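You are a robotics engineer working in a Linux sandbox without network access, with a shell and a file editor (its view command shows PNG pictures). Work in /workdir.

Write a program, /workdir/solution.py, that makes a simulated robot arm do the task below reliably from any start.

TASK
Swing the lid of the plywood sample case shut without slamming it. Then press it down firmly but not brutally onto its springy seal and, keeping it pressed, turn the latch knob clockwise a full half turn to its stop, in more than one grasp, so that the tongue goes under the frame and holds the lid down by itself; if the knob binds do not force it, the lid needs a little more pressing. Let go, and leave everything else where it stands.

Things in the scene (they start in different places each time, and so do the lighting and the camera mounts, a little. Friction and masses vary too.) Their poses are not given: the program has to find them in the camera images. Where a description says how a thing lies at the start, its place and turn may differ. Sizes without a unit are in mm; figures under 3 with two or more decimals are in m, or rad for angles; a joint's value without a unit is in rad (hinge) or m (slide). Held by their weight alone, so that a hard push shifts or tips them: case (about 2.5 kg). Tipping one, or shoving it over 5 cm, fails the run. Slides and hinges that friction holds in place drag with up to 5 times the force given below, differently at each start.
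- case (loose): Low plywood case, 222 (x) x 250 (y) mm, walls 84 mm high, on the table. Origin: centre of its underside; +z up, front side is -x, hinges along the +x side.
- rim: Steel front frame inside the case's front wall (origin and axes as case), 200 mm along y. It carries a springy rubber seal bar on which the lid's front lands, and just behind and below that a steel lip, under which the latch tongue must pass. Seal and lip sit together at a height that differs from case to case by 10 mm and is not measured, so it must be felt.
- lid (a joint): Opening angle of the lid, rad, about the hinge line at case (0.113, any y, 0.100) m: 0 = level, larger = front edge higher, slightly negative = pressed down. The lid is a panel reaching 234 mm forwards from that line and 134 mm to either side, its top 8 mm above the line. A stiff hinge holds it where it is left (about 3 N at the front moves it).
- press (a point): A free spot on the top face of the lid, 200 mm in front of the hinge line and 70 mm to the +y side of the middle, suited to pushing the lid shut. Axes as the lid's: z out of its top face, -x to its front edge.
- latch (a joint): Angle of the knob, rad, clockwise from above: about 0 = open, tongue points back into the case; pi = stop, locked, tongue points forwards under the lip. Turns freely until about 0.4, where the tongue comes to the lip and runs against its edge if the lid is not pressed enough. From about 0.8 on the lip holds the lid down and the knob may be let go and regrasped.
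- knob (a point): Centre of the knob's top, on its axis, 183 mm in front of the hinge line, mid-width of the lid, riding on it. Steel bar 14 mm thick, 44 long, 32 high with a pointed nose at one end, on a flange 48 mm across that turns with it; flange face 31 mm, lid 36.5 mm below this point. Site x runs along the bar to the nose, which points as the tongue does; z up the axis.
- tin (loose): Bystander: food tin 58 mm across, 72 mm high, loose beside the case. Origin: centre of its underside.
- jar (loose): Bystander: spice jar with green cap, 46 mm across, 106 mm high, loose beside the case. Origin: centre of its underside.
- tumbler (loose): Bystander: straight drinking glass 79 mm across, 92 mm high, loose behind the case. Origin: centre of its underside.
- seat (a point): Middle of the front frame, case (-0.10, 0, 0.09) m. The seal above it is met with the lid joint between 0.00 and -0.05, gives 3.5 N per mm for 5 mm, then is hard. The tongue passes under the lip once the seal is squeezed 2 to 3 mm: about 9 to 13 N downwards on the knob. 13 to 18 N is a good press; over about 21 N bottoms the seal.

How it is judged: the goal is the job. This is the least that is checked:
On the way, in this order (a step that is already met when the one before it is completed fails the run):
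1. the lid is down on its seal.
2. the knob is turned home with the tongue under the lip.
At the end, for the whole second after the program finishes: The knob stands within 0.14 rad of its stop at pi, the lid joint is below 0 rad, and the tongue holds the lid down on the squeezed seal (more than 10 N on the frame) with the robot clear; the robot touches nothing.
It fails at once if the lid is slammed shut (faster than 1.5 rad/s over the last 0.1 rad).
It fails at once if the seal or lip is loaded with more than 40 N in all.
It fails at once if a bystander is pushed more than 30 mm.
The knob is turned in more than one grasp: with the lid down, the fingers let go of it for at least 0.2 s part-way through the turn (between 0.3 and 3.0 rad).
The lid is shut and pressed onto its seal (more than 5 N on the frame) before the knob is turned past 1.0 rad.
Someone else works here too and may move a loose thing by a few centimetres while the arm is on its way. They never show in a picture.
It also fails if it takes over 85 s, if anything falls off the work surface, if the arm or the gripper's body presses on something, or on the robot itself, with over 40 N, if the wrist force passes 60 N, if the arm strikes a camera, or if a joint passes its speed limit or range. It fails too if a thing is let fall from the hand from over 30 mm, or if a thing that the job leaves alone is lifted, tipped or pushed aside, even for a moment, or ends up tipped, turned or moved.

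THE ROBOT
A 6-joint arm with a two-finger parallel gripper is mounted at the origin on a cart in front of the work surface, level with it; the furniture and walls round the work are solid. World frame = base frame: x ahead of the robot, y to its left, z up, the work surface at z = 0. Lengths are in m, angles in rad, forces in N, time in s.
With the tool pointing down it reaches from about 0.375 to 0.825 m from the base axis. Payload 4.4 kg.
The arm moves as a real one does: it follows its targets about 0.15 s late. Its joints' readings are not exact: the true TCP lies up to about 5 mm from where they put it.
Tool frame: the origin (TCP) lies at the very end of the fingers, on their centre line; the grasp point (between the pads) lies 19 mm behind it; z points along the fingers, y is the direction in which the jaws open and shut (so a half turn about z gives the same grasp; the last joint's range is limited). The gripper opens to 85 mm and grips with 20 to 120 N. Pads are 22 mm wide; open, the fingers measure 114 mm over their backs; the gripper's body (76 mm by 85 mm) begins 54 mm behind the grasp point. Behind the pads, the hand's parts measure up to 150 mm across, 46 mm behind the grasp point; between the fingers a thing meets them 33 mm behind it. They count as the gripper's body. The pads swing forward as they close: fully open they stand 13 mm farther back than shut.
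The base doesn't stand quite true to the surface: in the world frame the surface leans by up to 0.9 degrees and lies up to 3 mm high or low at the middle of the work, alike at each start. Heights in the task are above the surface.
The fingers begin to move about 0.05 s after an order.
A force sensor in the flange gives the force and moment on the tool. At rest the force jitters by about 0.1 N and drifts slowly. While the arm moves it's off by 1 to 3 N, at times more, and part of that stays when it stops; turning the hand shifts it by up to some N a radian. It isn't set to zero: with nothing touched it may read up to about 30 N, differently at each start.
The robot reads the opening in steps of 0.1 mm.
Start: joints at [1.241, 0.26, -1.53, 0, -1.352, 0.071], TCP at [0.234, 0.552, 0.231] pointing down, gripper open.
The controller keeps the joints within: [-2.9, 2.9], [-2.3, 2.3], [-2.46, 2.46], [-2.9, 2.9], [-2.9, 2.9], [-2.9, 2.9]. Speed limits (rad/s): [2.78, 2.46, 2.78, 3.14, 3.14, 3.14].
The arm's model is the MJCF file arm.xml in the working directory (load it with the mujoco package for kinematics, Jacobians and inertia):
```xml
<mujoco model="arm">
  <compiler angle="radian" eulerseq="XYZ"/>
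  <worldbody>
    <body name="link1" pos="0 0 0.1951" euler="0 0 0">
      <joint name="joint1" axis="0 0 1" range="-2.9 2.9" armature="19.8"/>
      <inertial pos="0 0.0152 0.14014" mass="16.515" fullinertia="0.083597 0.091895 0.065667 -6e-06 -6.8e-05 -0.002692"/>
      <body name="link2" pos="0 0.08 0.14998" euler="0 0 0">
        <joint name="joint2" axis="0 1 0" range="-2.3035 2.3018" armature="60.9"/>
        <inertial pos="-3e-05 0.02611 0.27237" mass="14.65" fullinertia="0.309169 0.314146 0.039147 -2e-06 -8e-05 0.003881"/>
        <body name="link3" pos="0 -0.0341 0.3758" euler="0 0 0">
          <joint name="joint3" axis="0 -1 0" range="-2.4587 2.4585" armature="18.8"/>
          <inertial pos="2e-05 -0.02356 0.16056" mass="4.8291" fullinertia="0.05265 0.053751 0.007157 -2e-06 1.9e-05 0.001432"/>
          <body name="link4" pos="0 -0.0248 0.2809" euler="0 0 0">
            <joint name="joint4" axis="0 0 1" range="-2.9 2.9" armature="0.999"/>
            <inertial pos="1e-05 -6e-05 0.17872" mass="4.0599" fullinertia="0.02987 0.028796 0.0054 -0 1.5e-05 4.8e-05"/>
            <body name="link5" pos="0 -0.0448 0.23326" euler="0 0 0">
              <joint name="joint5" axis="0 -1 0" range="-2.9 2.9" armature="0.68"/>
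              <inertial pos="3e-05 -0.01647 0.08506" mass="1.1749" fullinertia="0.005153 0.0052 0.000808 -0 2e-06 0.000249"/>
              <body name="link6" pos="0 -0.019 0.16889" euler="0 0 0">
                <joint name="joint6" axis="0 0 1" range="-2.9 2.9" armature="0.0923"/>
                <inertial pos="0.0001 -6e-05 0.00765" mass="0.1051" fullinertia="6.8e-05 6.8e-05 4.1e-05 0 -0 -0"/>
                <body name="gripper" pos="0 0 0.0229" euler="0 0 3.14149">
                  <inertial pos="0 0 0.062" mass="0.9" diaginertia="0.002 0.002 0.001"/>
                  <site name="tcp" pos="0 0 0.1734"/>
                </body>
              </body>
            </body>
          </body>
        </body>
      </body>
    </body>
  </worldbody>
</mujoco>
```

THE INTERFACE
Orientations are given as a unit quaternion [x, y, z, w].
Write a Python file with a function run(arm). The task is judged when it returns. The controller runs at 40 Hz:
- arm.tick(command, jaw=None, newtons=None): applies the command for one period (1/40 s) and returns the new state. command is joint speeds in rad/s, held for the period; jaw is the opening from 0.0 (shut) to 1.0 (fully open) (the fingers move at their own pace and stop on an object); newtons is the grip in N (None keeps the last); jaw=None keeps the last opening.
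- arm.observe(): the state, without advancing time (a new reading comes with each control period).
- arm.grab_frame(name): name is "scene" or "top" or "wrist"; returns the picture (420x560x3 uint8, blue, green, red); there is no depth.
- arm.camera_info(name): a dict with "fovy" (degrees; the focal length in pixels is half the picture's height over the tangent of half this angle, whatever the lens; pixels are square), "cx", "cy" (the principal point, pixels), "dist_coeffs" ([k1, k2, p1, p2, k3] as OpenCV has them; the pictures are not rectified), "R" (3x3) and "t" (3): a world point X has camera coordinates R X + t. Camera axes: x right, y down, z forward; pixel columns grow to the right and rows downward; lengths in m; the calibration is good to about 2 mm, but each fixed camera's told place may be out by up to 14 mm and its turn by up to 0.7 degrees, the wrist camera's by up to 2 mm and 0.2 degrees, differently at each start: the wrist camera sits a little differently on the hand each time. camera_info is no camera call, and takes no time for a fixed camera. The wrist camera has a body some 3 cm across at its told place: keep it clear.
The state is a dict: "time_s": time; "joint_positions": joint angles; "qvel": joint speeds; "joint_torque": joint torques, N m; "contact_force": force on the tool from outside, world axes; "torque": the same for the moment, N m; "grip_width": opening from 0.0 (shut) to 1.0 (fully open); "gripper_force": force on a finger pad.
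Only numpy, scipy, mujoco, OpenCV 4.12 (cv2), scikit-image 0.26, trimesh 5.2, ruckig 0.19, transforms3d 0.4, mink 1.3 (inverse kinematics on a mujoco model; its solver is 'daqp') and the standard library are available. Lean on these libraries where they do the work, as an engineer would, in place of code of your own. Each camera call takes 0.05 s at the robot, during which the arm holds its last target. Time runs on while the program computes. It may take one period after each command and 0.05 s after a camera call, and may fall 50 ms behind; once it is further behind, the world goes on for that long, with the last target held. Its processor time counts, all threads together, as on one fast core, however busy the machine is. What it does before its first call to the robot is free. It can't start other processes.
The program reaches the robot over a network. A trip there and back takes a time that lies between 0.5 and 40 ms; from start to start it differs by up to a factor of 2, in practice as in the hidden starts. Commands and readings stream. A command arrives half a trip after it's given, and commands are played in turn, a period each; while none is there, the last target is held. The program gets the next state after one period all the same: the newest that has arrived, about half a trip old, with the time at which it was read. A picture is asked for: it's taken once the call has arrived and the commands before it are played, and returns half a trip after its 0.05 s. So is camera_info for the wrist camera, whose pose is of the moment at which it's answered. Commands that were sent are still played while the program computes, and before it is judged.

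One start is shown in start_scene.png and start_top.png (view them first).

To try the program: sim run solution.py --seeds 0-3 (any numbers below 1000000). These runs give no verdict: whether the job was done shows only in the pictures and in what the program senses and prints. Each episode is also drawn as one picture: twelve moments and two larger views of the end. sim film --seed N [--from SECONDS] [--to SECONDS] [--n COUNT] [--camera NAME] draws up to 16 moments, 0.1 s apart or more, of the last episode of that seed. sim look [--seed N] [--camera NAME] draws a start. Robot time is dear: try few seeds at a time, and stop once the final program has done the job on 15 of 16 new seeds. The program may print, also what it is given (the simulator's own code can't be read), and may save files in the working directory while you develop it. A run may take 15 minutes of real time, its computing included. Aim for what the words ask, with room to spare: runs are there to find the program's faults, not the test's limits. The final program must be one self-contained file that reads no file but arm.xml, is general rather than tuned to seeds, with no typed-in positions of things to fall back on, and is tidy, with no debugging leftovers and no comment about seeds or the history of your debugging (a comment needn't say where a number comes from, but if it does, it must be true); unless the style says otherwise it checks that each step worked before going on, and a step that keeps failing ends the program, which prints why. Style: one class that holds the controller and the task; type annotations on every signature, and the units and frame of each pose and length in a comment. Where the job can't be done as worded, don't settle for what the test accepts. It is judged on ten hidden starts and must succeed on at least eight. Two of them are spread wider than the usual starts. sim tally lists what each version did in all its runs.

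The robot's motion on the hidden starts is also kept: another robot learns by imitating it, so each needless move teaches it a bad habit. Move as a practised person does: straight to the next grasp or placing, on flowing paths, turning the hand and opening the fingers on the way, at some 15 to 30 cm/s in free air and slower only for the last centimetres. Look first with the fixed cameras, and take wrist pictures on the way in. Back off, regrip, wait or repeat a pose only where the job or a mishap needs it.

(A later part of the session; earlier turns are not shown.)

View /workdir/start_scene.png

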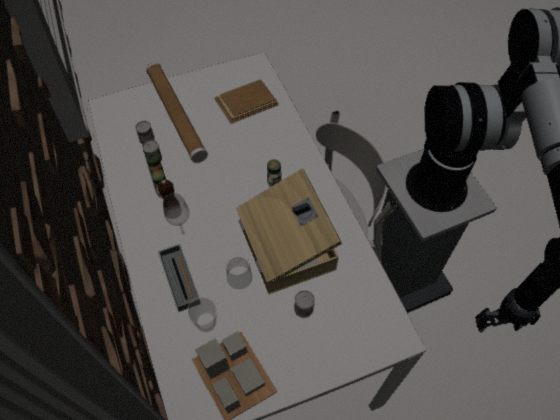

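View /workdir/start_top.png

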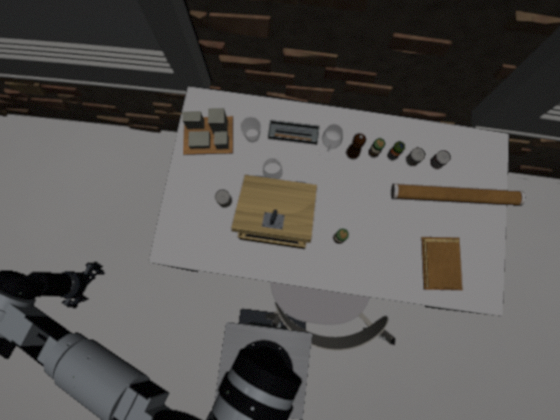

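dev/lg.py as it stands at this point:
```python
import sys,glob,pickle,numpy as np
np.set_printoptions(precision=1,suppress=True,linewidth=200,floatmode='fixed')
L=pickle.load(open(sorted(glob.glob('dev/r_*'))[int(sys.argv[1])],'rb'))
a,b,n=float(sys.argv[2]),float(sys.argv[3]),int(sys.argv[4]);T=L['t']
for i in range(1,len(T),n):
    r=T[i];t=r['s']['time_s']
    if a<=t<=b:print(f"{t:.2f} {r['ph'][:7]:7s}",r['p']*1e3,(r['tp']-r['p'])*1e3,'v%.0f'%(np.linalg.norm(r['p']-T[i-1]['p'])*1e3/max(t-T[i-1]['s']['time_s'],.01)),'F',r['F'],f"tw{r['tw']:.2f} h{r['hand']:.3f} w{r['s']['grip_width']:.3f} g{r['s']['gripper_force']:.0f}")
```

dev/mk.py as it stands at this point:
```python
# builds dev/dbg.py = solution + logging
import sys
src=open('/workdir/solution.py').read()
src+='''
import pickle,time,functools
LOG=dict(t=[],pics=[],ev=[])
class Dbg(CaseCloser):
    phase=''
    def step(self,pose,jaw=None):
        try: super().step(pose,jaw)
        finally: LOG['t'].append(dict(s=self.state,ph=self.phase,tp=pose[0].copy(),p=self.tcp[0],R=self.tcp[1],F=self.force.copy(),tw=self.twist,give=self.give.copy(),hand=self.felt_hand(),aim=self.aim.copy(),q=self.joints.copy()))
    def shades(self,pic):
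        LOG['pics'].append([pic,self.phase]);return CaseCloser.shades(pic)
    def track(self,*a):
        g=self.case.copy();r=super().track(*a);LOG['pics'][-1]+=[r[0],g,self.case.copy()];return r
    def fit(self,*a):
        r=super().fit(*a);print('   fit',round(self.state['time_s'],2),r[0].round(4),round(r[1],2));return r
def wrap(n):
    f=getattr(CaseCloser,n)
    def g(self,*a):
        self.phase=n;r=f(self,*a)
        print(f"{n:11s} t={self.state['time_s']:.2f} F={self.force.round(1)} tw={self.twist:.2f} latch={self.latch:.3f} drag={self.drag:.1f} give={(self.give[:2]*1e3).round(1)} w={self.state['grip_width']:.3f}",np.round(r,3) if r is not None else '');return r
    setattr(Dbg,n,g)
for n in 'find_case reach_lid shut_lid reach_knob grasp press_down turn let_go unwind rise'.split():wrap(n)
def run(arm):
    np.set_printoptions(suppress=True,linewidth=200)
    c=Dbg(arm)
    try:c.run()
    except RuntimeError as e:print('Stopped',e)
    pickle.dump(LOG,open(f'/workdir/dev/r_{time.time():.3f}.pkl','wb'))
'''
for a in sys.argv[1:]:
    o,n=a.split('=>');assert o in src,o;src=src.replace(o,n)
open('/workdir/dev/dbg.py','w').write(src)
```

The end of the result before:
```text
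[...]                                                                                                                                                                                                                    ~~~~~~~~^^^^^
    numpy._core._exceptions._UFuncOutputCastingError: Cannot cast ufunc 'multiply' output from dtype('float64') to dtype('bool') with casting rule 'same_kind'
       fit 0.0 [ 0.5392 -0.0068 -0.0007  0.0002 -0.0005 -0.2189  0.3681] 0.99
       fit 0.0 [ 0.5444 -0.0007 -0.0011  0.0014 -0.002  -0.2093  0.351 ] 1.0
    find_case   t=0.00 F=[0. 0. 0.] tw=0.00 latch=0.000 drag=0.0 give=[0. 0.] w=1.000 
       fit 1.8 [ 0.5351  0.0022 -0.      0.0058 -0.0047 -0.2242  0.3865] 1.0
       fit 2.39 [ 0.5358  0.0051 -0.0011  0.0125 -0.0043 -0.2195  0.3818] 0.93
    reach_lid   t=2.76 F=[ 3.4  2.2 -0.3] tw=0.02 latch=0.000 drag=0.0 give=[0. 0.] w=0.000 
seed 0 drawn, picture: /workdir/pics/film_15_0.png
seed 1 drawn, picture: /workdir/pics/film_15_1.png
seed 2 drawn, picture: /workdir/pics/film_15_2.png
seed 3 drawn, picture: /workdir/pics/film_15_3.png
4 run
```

```bash
cd /workdir; sed -i "s/np.round(r,3) if r is not None else ''/r if r is not None else ''/" dev/mk.py; python dev/mk.py; sim run dev/dbg.py --seeds 1-2; python dev/lg.py -2 4.2 16 3
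```

```text
seed 1: ran (16.88 s, 0.06 s of it while the program computed)
  peaks (forces smoothed over 0.04 s; joint_speed as a share of its limit): {'wrist_N': 31.84, 'joint_speed': 0.78}
  printed:
       fit 0.0 [ 0.5745  0.0666 -0.0009  0.0003 -0.0005 -0.0905  0.4589] 0.95
       fit 0.0 [ 0.5939  0.0556 -0.0021  0.0005  0.0017 -0.0946  0.4585] 0.94
    find_case   t=0.00 F=[0. 0. 0.] tw=0.00 latch=0.000 drag=0.0 give=[0. 0.] w=1.000 
       fit 1.73 [ 0.5929  0.046  -0.0014  0.0004  0.0004 -0.0959  0.4587] 0.72
       fit 2.32 [ 0.5799  0.0513 -0.0016  0.0072  0.0005 -0.0881  0.4712] 0.93
    reach_lid   t=2.76 F=[ 3.3 -4.8  0.4] tw=-0.05 latch=0.000 drag=0.0 give=[0. 0.] w=0.000 
    shut_lid    t=5.11 F=[ 2.8 -0.5  7.5] tw=-0.00 latch=0.000 drag=3.1 give=[0. 0.] w=0.000 True
       fit 5.88 [ 0.5808  0.0499 -0.0039  0.0082 -0.0026 -0.0948 -0.055 ] 0.84
    reach_knob  t=6.23 F=[-0.2  0.4  0. ] tw=0.00 latch=0.045 drag=3.1 give=[0. 0.] w=0.550 
    grasp       t=6.63 F=[-6.2 -1.3  3.3] tw=-0.13 latch=0.045 drag=3.1 give=[-0. -0.] w=0.156 True
    press_down  t=7.58 F=[-11.   -1.1  16.3] tw=-0.16 latch=0.045 drag=3.1 give=[-1.1 -0.3] w=0.156 
    turn        t=9.63 F=[13.9 -4.  18.6] tw=0.27 latch=1.573 drag=3.1 give=[-0.8  2.2] w=0.156 True
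    let_go      t=9.86 F=[ 5.4 -3.9  4.1] tw=0.07 latch=1.573 drag=3.1 give=[-0.6  2.1] w=0.240 
    unwind      t=11.76 F=[-5.3 -2.1 -0.7] tw=0.07 latch=1.573 drag=3.1 give=[-0.6  2.1] w=0.550 
    grasp       t=12.16 F=[-3.5 -3.4 21. ] tw=0.04 latch=1.573 drag=3.1 give=[-0.5  2.1] w=0.155 True
    press_down  t=12.18 F=[-1.3 -5.  21.4] tw=0.02 latch=1.573 drag=3.1 give=[-0.5  2.1] w=0.155 
    turn        t=14.38 F=[-5.6 -3.7 29.4] tw=0.40 latch=3.176 drag=3.1 give=[ 1.8 -2. ] w=0.155 False
    let_go      t=14.61 F=[ 0.1 -5.   7.2] tw=0.06 latch=3.176 drag=3.1 give=[ 1.8 -2. ] w=0.238 
    rise        t=15.41 F=[ 3.  -6.2  0.6] tw=-0.07 latch=3.176 drag=3.1 give=[ 1.8 -2. ] w=0.550 
       fit 15.41 [ 0.5771  0.0521 -0.0028  0.0077 -0.0042 -0.1103 -0.0587] 0.89
    Latched: the knob is seen at 3.11 rad, the lid at -0.059 rad.
seed 2: ran (15.02 s)
  peaks (forces smoothed over 0.04 s; joint_speed as a share of its limit): {'wrist_N': 59.51, 'joint_speed': 0.78}
  printed:
       fit 0.0 [ 0.5359 -0.0709 -0.0006  0.0004 -0.0007  0.0699  0.565 ] 0.97
       fit 0.0 [ 0.5215 -0.0489 -0.0016  0.001   0.0012  0.0492  0.58  ] 0.84
    find_case   t=0.00 F=[0. 0. 0.] tw=0.00 latch=0.000 drag=0.0 give=[0. 0.] w=1.000 
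       fit 1.98 [ 0.5172 -0.0803 -0.0039  0.0004 -0.0003  0.0539  0.5613] 1.0
       fit 2.57 [ 0.5172 -0.0751 -0.0038  0.0068 -0.0003  0.0613  0.5858] 0.92
    reach_lid   t=2.96 F=[ 0.4 -3.3 -0.4] tw=0.01 latch=0.000 drag=0.0 give=[0. 0.] w=0.000 
    shut_lid    t=5.06 F=[-6.3  0.3  9.6] tw=0.01 latch=0.000 drag=5.0 give=[0. 0.] w=-0.000 True
       fit 5.83 [ 0.5178 -0.0762 -0.0053  0.0062 -0.0033  0.0587 -0.0227] 0.85
    reach_knob  t=6.18 F=[ 0.8 -0.1  0.9] tw=0.00 latch=0.132 drag=5.0 give=[0. 0.] w=0.550 
    grasp       t=6.58 F=[-5.9 -3.3 11.7] tw=-0.23 latch=0.132 drag=5.0 give=[-0.  0.] w=0.155 True
    press_down  t=7.18 F=[-10.    0.2  18.9] tw=-0.21 latch=0.132 drag=5.0 give=[-1.   0.1] w=0.155 
    turn        t=9.16 F=[ 9.4  0.1 13.6] tw=0.38 latch=1.573 drag=5.0 give=[-0.6  2.8] w=0.155 True
    let_go      t=9.38 F=[ 3.8 -1.2  3.8] tw=0.08 latch=1.573 drag=5.0 give=[-0.4  2.8] w=0.238 
    unwind      t=11.28 F=[-5.  -0.2  0.5] tw=-0.02 latch=1.573 drag=5.0 give=[-0.4  2.8] w=0.550 
    grasp       t=11.68 F=[ 3.  -3.3 17.8] tw=0.10 latch=1.573 drag=5.0 give=[-0.4  2.8] w=0.153 True
    press_down  t=11.73 F=[ 4.5 -7.1 20.3] tw=0.06 latch=1.573 drag=5.0 give=[-0.4  2.8] w=0.153 
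    Stopped: the hand met too much force.
    let_go      t=12.88 F=[ 5.4 -8.4 17.4] tw=0.11 latch=2.752 drag=5.0 give=[1.2 1.3] w=0.237 
    rise        t=13.68 F=[ 1.9 -3.5  0.5] tw=0.01 latch=2.752 drag=5.0 give=[1.2 1.3] w=0.550 
seed 1 drawn, picture: /workdir/pics/film_17_1.png
seed 2 drawn, picture: /workdir/pics/film_17_2.png
2 run
4.26 shut_li [437.5 -11.4 114.7] [-0.3  0.8 -7.5] v104 F [3.2 0.5 3.4] tw0.00 h0.001 w-0.000 g1
4.33 shut_li [436.5 -11.5 108.9] [ 0.7  0.8 -2.6] v64 F [3.8 0.4 3.2] tw0.01 h0.001 w-0.000 g1
4.41 shut_li [436.2 -11.5 106.2] [ 0.9  0.9 -0.6] v24 F [3.0 0.6 3.9] tw0.02 h0.001 w-0.000 g2
4.48 shut_li [436.4 -11.4 105.5] [ 0.7  0.7 -0.8] v7 F [-0.7  0.1  4.6] tw0.01 h0.002 w0.000 g2
4.56 shut_li [436.9 -11.2 105.2] [ 0.2  0.6 -1.4] v8 F [-2.1 -0.1  5.0] tw0.00 h0.002 w-0.000 g2
4.63 shut_li [437.2 -11.2 104.9] [-0.2  0.5 -1.8] v6 F [-2.0  0.2  5.0] tw0.01 h0.002 w-0.000 g2
4.71 shut_li [437.4 -11.2 104.5] [-0.4  0.5 -2.2] v6 F [-2.1 -0.3  4.9] tw0.01 h0.002 w-0.000 g2
4.78 shut_li [437.6 -11.2 104.1] [-0.6  0.5 -2.7] v6 F [-1.7 -0.0  4.4] tw0.01 h0.002 w-0.000 g2
4.86 shut_li [437.8 -11.1 103.7] [-0.8  0.5 -3.1] v5 F [-2.0  0.0  4.7] tw0.02 h0.002 w-0.000 g2
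4.93 shut_li [437.9 -11.1 103.4] [-0.9  0.5 -3.7] v5 F [-3.7 -0.3  6.4] tw0.01 h0.002 w-0.000 g3
5.01 shut_li [437.9 -11.1 102.9] [-1.0  0.5 -4.0] v8 F [-5.6 -0.2  7.9] tw0.01 h0.002 w-0.000 g4
5.08 reach_k [437.9 -11.1 102.2] [-1.0  0.5 -3.4] v10 F [-6.7  0.4 10.6] tw0.01 h0.001 w-0.000 g6
5.16 reach_k [437.9 -11.1 101.4] [-0.9  0.4  1.4] v10 F [-7.5  0.3 14.6] tw0.02 h0.002 w-0.000 g8
5.23 reach_k [437.8 -11.2 101.0] [-0.8 -0.2  9.7] v1 F [-5.8  0.7 17.2] tw0.01 h0.002 w-0.000 g8
5.31 reach_k [437.8 -11.2 101.1] [-0.4 -2.5 21.1] v1 F [-4.9  0.7 16.4] tw0.01 h0.002 w-0.000 g7
5.38 reach_k [434.9 -11.3 102.4] [ 3.1 -6.7 31.8] v74 F [2.7 0.2 2.4] tw-0.00 h0.000 w-0.000 g0
5.46 reach_k [430.0 -12.0 108.2] [  9.0 -12.7  36.8] v117 F [-0.1  0.3 -0.8] tw0.01 h-0.003 w0.084 g0
5.53 reach_k [431.3 -14.5 120.0] [  9.0 -19.1  33.9] v186 F [-0.7  0.7 -0.6] tw0.00 h-0.006 w0.214 g0
5.61 reach_k [435.1 -19.7 134.1] [  6.9 -25.2  25.4] v211 F [-0.4  1.4  0.5] tw-0.00 h-0.007 w0.345 g0
5.68 reach_k [438.8 -27.9 147.4] [  5.1 -29.5  12.4] v216 F [0.2 0.5 0.2] tw0.00 h-0.007 w0.477 g0
5.76 reach_k [443.0 -39.0 157.5] [  2.4 -29.2  -3.9] v203 F [ 0.6 -0.2  1.6] tw-0.00 h-0.005 w0.549 g0
5.83 reach_k [446.6 -51.5 162.4] [  0.1 -25.8 -24.5] v178 F [0.4 0.7 1.5] tw-0.01 h-0.003 w0.550 g0
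6.01 reach_k [450.4 -75.2 151.4] [ -3.3  -5.0 -28.0] v143 F [ 0.3 -0.5  0.9] tw-0.00 h0.001 w0.550 g0
6.08 reach_k [450.6 -78.4 142.7] [ -3.5  -2.3 -26.4] v124 F [-0.3 -0.2  1.3] tw0.01 h0.035 w0.550 g0
6.16 reach_k [452.1 -79.8 132.5] [ -5.0  -1.1 -20.0] v144 F [ 0.8 -0.4  1.3] tw0.00 h0.087 w0.550 g0
6.23 grasp   [450.4 -80.5 122.3] [ -3.3  -0.5 -10.4] v132 F [ 0.4 -0.0 -0.7] tw0.00 h0.112 w0.550 g0
6.31 grasp   [447.7 -80.6 115.0] [-0.6 -0.4 -3.6] v86 F [ 0.0 -0.6 -0.8] tw0.01 h0.123 w0.509 g0
6.38 grasp   [446.3 -80.6 111.8] [ 0.9 -0.4 -0.7] v32 F [-0.4  0.2 -0.2] tw-0.00 h0.128 w0.380 g0
6.46 grasp   [446.5 -80.6 110.9] [ 0.7 -0.4 -0.1] v10 F [-0.5  0.4  0.6] tw-0.01 h0.129 w0.249 g0
6.53 grasp   [447.1 -80.5 110.8] [ 0.1 -0.6 -0.4] v5 F [-2.9  1.1  7.7] tw-0.18 h0.131 w0.155 g52
6.61 press_d [447.1 -80.6 110.8] [ 0.0 -0.5 -0.7] v1 F [-6.6 -1.7 11.7] tw-0.22 h0.132 w0.155 g52
6.68 press_d [447.2 -80.6 110.8] [-0.1 -0.4 -1.0] v4 F [-8.5  0.7 12.1] tw-0.22 h0.132 w0.155 g52
6.76 press_d [447.2 -80.6 110.8] [-0.3 -0.4 -1.3] v0 F [-11.7   1.0  12.2] tw-0.21 h0.132 w0.155 g52
6.83 press_d [447.2 -80.6 110.8] [-0.4 -0.4 -1.6] v1 F [-11.7   0.9  12.6] tw-0.21 h0.132 w0.155 g52
6.91 press_d [447.3 -80.7 110.4] [-0.7 -0.4 -1.5] v6 F [-11.0   0.8  14.0] tw-0.20 h0.132 w0.155 g52
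6.98 press_d [447.3 -80.7 110.0] [-0.7 -0.4 -1.4] v4 F [-9.3  0.5 15.9] tw-0.20 h0.132 w0.155 g52
7.06 press_d [447.2 -80.7 109.8] [-0.8 -0.3 -1.5] v2 F [-9.2  0.2 17.4] tw-0.21 h0.132 w0.155 g52
7.13 press_d [447.2 -80.7 109.6] [-0.9 -0.3 -1.7] v2 F [-9.8  0.1 18.2] tw-0.21 h0.132 w0.155 g53
7.21 turn    [447.2 -80.7 109.4] [-1.0 -0.3 -1.7] v3 F [-10.1   0.3  19.3] tw-0.21 h0.132 w0.155 g53
7.28 turn    [447.2 -80.7 109.2] [-1.1 -0.3 -1.5] v3 F [-10.4   0.1  20.2] tw-0.22 h0.132 w0.155 g53
7.36 turn    [447.2 -80.7 109.1] [-1.2 -0.3 -1.3] v2 F [-9.8  0.7 20.9] tw-0.10 h0.137 w0.155 g51
7.43 turn    [447.2 -80.7 109.0] [-1.4 -0.3 -1.2] v1 F [-7.5  0.7 21.4] tw0.18 h0.160 w0.155 g50
7.51 turn    [447.2 -80.6 108.9] [-1.4 -0.3 -1.2] v1 F [-5.7  3.4 20.9] tw0.28 h0.207 w0.155 g50
7.58 turn    [447.2 -80.6 108.9] [-1.4 -0.3 -1.2] v1 F [-3.3  7.2 21.8] tw0.31 h0.265 w0.155 g50
7.66 turn    [447.2 -80.6 108.8] [-1.5 -0.2 -1.1] v3 F [-2.8 11.5 21.2] tw0.32 h0.316 w0.155 g50
7.73 turn    [447.2 -80.4 108.7] [-1.5 -0.2 -1.0] v1 F [-2.9  9.5 21.7] tw0.32 h0.352 w0.155 g50
7.81 turn    [447.2 -80.4 108.7] [-1.5 -0.1 -1.0] v0 F [-1.3 11.5 21.8] tw0.32 h0.381 w0.155 g50
7.88 turn    [447.2 -80.4 108.8] [-1.5  0.1 -1.1] v2 F [-0.5 11.6 18.5] tw0.33 h0.406 w0.155 g49
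7.96 turn    [447.3 -80.4 108.9] [-1.6  0.2 -1.3] v2 F [-0.7  9.2 11.1] tw0.32 h0.429 w0.155 g49
8.03 turn    [447.3 -80.4 108.9] [-1.7  0.3 -1.3] v3 F [-0.7  9.2 13.1] tw0.33 h0.452 w0.155 g49
8.11 turn    [447.3 -80.4 108.8] [-1.7  0.5 -1.2] v1 F [-1.0 11.4 21.8] tw0.32 h0.475 w0.155 g50
8.18 turn    [447.3 -80.4 108.9] [-1.7  0.6 -1.3] v0 F [-1.0 12.4 19.0] tw0.33 h0.498 w0.155 g49
8.26 turn    [447.3 -80.4 108.9] [-1.7  0.8 -1.3] v0 F [-0.8 10.8 17.9] tw0.32 h0.524 w0.155 g50
8.33 turn    [447.4 -80.4 108.9] [-1.7  1.0 -1.3] v1 F [ 0.2 12.4 19.0] tw0.34 h0.560 w0.155 g50
8.41 turn    [447.4 -80.4 108.9] [-1.8  1.1 -1.3] v1 F [ 1.0 11.8 18.6] tw0.35 h0.613 w0.155 g50
8.48 turn    [447.5 -80.4 108.9] [-1.8  1.3 -1.3] v1 F [ 2.6 10.5 17.8] tw0.36 h0.686 w0.155 g49
8.56 turn    [447.6 -80.4 108.9] [-1.9  1.5 -1.3] v2 F [ 2.8 10.2 16.7] tw0.34 h0.779 w0.155 g49
8.63 turn    [447.7 -80.4 108.9] [-1.9  1.6 -1.4] v2 F [ 4.4  9.0 15.4] tw0.36 h0.884 w0.155 g49
8.71 turn    [447.9 -80.4 108.9] [-2.0  1.8 -1.4] v2 F [ 5.6  8.8 14.8] tw0.36 h0.993 w0.155 g49
8.78 turn    [448.0 -80.5 108.9] [-2.1  1.9 -1.5] v2 F [ 6.9  7.8 14.5] tw0.37 h1.104 w0.155 g49
8.86 turn    [448.2 -80.5 108.9] [-2.1  2.0 -1.5] v3 F [ 7.2  6.6 15.4] tw0.36 h1.209 w0.155 g49
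8.93 turn    [448.3 -80.5 108.9] [-2.2  2.1 -1.6] v3 F [ 8.1  6.1 14.2] tw0.37 h1.303 w0.155 g49
9.01 turn    [448.4 -80.5 108.9] [-2.1  2.2 -1.7] v1 F [ 8.4  4.5 14.5] tw0.37 h1.384 w0.155 g49
9.08 turn    [448.4 -80.5 109.0] [-2.0  2.3 -1.7] v0 F [10.0  2.3 13.6] tw0.37 h1.451 w0.155 g49
9.16 turn    [448.5 -80.5 108.9] [-1.9  2.3 -1.8] v4 F [ 9.4  0.1 13.6] tw0.38 h1.504 w0.155 g49
9.23 let_go  [448.5 -80.6 109.0] [-1.9  2.3 -1.8] v0 F [ 8.1  1.4 14.0] tw0.37 h1.541 w0.155 g49
9.31 let_go  [448.6 -80.6 109.0] [-1.9  2.3 -1.8] v0 F [10.5  1.6 13.6] tw0.38 h1.563 w0.155 g49
9.38 let_go  [448.4 -80.6 108.9] [-1.7  2.3 -1.7] v5 F [ 3.8 -1.2  3.8] tw0.08 h1.573 w0.238 g0
9.46 unwind  [448.4 -80.5 108.8] [-1.7  2.3 -0.6] v1 F [ 0.3 -4.3  1.3] tw0.06 h1.577 w0.368 g0
9.53 unwind  [448.4 -80.1 108.8] [-1.9  1.8  0.5] v8 F [ 0.1 -4.9  1.1] tw0.07 h1.576 w0.500 g0
9.61 unwind  [448.6 -79.4 108.8] [-2.0  1.1  1.6] v9 F [ 0.5 -4.6  1.0] tw0.06 h1.563 w0.630 g0
9.68 unwind  [448.6 -78.9 108.8] [-2.1  0.6  2.6] v5 F [ 1.3 -4.5  0.9] tw0.06 h1.528 w0.759 g0
9.76 unwind  [448.7 -78.7 108.9] [-2.2  0.4  3.5] v3 F [ 0.9 -4.5  0.4] tw0.06 h1.470 w0.880 g0
9.83 unwind  [448.2 -78.7 109.3] [-1.7  0.4  4.0] v14 F [ 1.3 -3.9  0.2] tw0.05 h1.391 w0.989 g0
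9.91 unwind  [447.7 -78.6 110.0] [-1.2  0.3  4.1] v11 F [ 1.6 -4.0 -0.1] tw0.06 h1.291 w1.000 g0
9.98 unwind  [447.4 -78.6 110.8] [-0.9  0.3  4.0] v11 F [ 1.4 -3.8  0.4] tw0.05 h1.173 w1.000 g0
10.06 unwind  [447.1 -78.5 111.5] [-0.6  0.2  3.9] v10 F [ 1.1 -2.3  1.1] tw0.04 h1.038 w1.000 g0
10.13 unwind  [446.8 -78.5 112.0] [-0.4  0.2  3.9] v8 F [ 1.5 -2.8  0.3] tw0.04 h0.889 w1.000 g0
10.21 unwind  [446.5 -78.5 112.5] [-0.1  0.2  3.8] v7 F [ 1.1 -1.8  0.4] tw0.03 h0.729 w1.000 g0
10.28 unwind  [446.2 -78.5 112.8] [0.2 0.1 3.7] v5 F [ 0.9 -1.7  0.3] tw0.02 h0.559 w1.000 g0
10.36 unwind  [446.0 -78.4 113.1] [0.4 0.1 3.6] v4 F [ 1.4 -1.0  0.0] tw0.01 h0.382 w1.000 g0
10.43 unwind  [445.9 -78.4 113.3] [0.5 0.1 3.4] v3 F [ 0.2 -0.1  0.5] tw0.01 h0.200 w1.000 g0
10.51 unwind  [445.8 -78.4 113.4] [0.6 0.1 3.2] v2 F [-0.2  0.5  0.3] tw-0.01 h0.016 w1.000 g0
10.58 unwind  [445.7 -78.4 113.5] [0.7 0.1 2.9] v0 F [-0.4  0.5  0.1] tw-0.01 h-0.168 w1.000 g0
10.66 unwind  [445.7 -78.4 113.5] [0.7 0.1 2.6] v0 F [-0.7  1.0 -0.6] tw-0.01 h-0.350 w1.000 g0
10.73 unwind  [445.7 -78.4 113.5] [0.7 0.1 2.1] v0 F [-1.4  1.2 -0.4] tw-0.02 h-0.528 w1.000 g0
10.81 unwind  [445.7 -78.4 113.5] [0.7 0.1 1.6] v0 F [-2.4  0.8 -0.2] tw-0.03 h-0.699 w1.000 g0
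10.88 unwind  [445.7 -78.4 113.5] [0.7 0.1 1.0] v0 F [-3.4  0.2  0.6] tw-0.03 h-0.860 w1.000 g0
10.96 unwind  [445.7 -78.4 113.5] [0.7 0.1 0.3] v0 F [-3.3  0.1  0.5] tw-0.03 h-1.010 w0.993 g0
11.03 unwind  [445.7 -78.4 113.5] [ 0.7  0.1 -0.5] v0 F [-3.8 -0.0  0.2] tw-0.03 h-1.147 w0.884 g0
11.11 unwind  [445.7 -78.4 113.5] [ 0.8  0.1 -1.3] v0 F [-4.6  0.1  0.6] tw-0.02 h-1.267 w0.763 g0
11.18 unwind  [445.7 -78.4 113.4] [ 0.8  0.1 -2.1] v0 F [-4.5 -0.2  0.1] tw-0.02 h-1.369 w0.634 g0
11.26 unwind  [445.7 -78.4 113.5] [ 0.8  0.1 -3.0] v0 F [-4.6 -0.6  0.4] tw-0.02 h-1.450 w0.551 g0
11.33 grasp   [446.4 -78.5 113.5] [ 0.1  0.2 -3.5] v15 F [-0.8 -0.1  0.1] tw-0.00 h-1.508 w0.550 g0
11.41 grasp   [447.1 -78.5 113.4] [-0.5  0.3 -3.8] v7 F [-0.3  0.1 -0.1] tw0.00 h-1.541 w0.509 g0
11.48 grasp   [447.5 -78.6 113.0] [-0.9  0.3 -3.7] v8 F [ 0.0  0.2 -0.0] tw-0.00 h-1.556 w0.380 g0
11.56 grasp   [447.6 -78.6 112.2] [-1.0  0.3 -3.2] v12 F [ 0.1  0.0 -0.2] tw-0.00 h-1.562 w0.249 g0
11.63 grasp   [448.1 -78.5 111.4] [-1.5  0.3 -2.6] v18 F [6.7 1.4 8.7] tw0.09 h-1.565 w0.153 g53
11.71 press_d [448.0 -78.4 110.8] [-1.4  0.1 -2.4] v6 F [ 4.5 -5.9 19.6] tw0.07 h-1.566 w0.153 g54
11.78 turn    [448.1 -78.4 110.6] [-1.4  0.0 -2.2] v2 F [ 2.6 -7.2 22.0] tw0.05 h-1.566 w0.153 g54
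11.86 turn    [448.1 -78.4 110.5] [-1.4 -0.0 -2.1] v1 F [ 1.4 -7.2 23.2] tw0.02 h-1.566 w0.153 g54
11.93 turn    [448.1 -78.4 110.4] [-1.4 -0.1 -2.1] v1 F [ 0.4 -6.7 23.7] tw0.14 h-1.559 w0.153 g54
12.01 turn    [448.2 -78.4 110.4] [-1.5 -0.2 -2.0] v2 F [ 0.9 -6.0 24.0] tw0.28 h-1.528 w0.153 g54
12.08 turn    [448.4 -78.4 110.3] [-1.6 -0.2 -2.0] v3 F [ 3.0 -5.8 23.0] tw0.29 h-1.471 w0.153 g54
12.16 turn    [448.7 -78.4 110.4] [-1.9 -0.2 -2.0] v5 F [ 5.7 -5.0 22.7] tw0.31 h-1.389 w0.153 g54
12.23 turn    [449.1 -78.4 110.4] [-2.2 -0.3 -2.0] v5 F [10.4 -6.8 22.4] tw0.33 h-1.289 w0.153 g54
12.31 turn    [449.3 -78.4 110.4] [-2.2 -0.4 -2.0] v1 F [12.0 -7.2 21.9] tw0.33 h-1.182 w0.153 g54
12.38 turn    [449.3 -78.4 110.4] [-2.0 -0.5 -2.0] v0 F [12.7 -4.8 22.8] tw0.34 h-1.071 w0.153 g54
12.46 turn    [449.3 -78.4 110.4] [-1.8 -0.5 -2.0] v0 F [12.4 -6.2 22.5] tw0.33 h-0.959 w0.153 g54
12.53 turn    [449.3 -78.5 110.2] [-1.6 -0.6 -1.9] v3 F [13.5 -8.1 26.3] tw0.34 h-0.847 w0.153 g55
12.61 turn    [449.2 -78.5 110.0] [-1.3 -0.7 -1.7] v2 F [ 15.7 -11.3  37.3] tw0.35 h-0.735 w0.153 g57
12.68 let_go  [449.5 -78.6 109.9] [-1.3 -0.8 -1.6] v4 F [ 14.5 -17.9  46.9] tw0.36 h-0.623 w0.153 g58
12.76 let_go  [449.5 -78.6 109.9] [-1.1 -1.0 -1.5] v2 F [ 13.5 -19.4  52.2] tw0.36 h-0.513 w0.153 g59
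12.83 let_go  [449.5 -78.6 109.8] [-1.1 -1.0 -1.4] v2 F [ 14.7 -21.0  55.2] tw0.35 h-0.443 w0.160 g32
12.91 rise    [448.6 -78.4 108.8] [-0.3 -1.2  0.0] v17 F [ 0.6 -2.6 -0.4] tw0.00 h-0.412 w0.280 g0
12.98 rise    [448.2 -78.4 107.9] [ 0.2 -1.3  4.8] v13 F [ 1.6 -3.9  0.5] tw0.00 h-0.400 w0.411 g0
13.06 rise    [447.9 -78.3 107.4] [ 0.4 -1.3 13.2] v4 F [ 1.7 -3.4 -0.2] tw0.00 h-0.396 w0.537 g0
13.13 rise    [445.5 -78.1 107.4] [ 2.9 -1.5 25.0] v56 F [ 2.2 -3.8  0.1] tw0.00 h-0.393 w0.550 g0
13.21 rise    [442.3 -77.8 110.5] [ 6.1 -1.8 36.8] v72 F [ 1.4 -3.9 -1.2] tw0.00 h-0.392 w0.550 g0
13.28 rise    [442.1 -77.7 119.9] [ 6.3 -1.9 41.0] v155 F [ 1.2 -2.8 -1.2] tw-0.00 h-0.392 w0.550 g0
13.36 rise    [444.0 -77.8 134.4] [ 4.3 -1.8 37.4] v210 F [ 1.5 -3.3 -1.1] tw-0.00 h-0.392 w0.550 g0
13.43 rise    [446.4 -78.0 150.5] [ 2.0 -1.6 29.6] v215 F [ 1.2 -4.1 -0.6] tw-0.01 h-0.392 w0.550 g0
13.51 rise    [448.3 -78.1 165.0] [ 0.1 -1.5 20.7] v181 F [ 1.4 -3.7  0.6] tw-0.00 h-0.392 w0.550 g0
13.58 rise    [449.1 -78.1 176.1] [-0.8 -1.5 12.2] v133 F [ 1.4 -3.6  0.1] tw0.00 h-0.392 w0.550 g0
13.66 rise    [449.5 -78.1 183.6] [-1.2 -1.5  4.8] v83 F [ 1.8 -3.7  0.5] tw0.01 h-0.392 w0.550 g0
```

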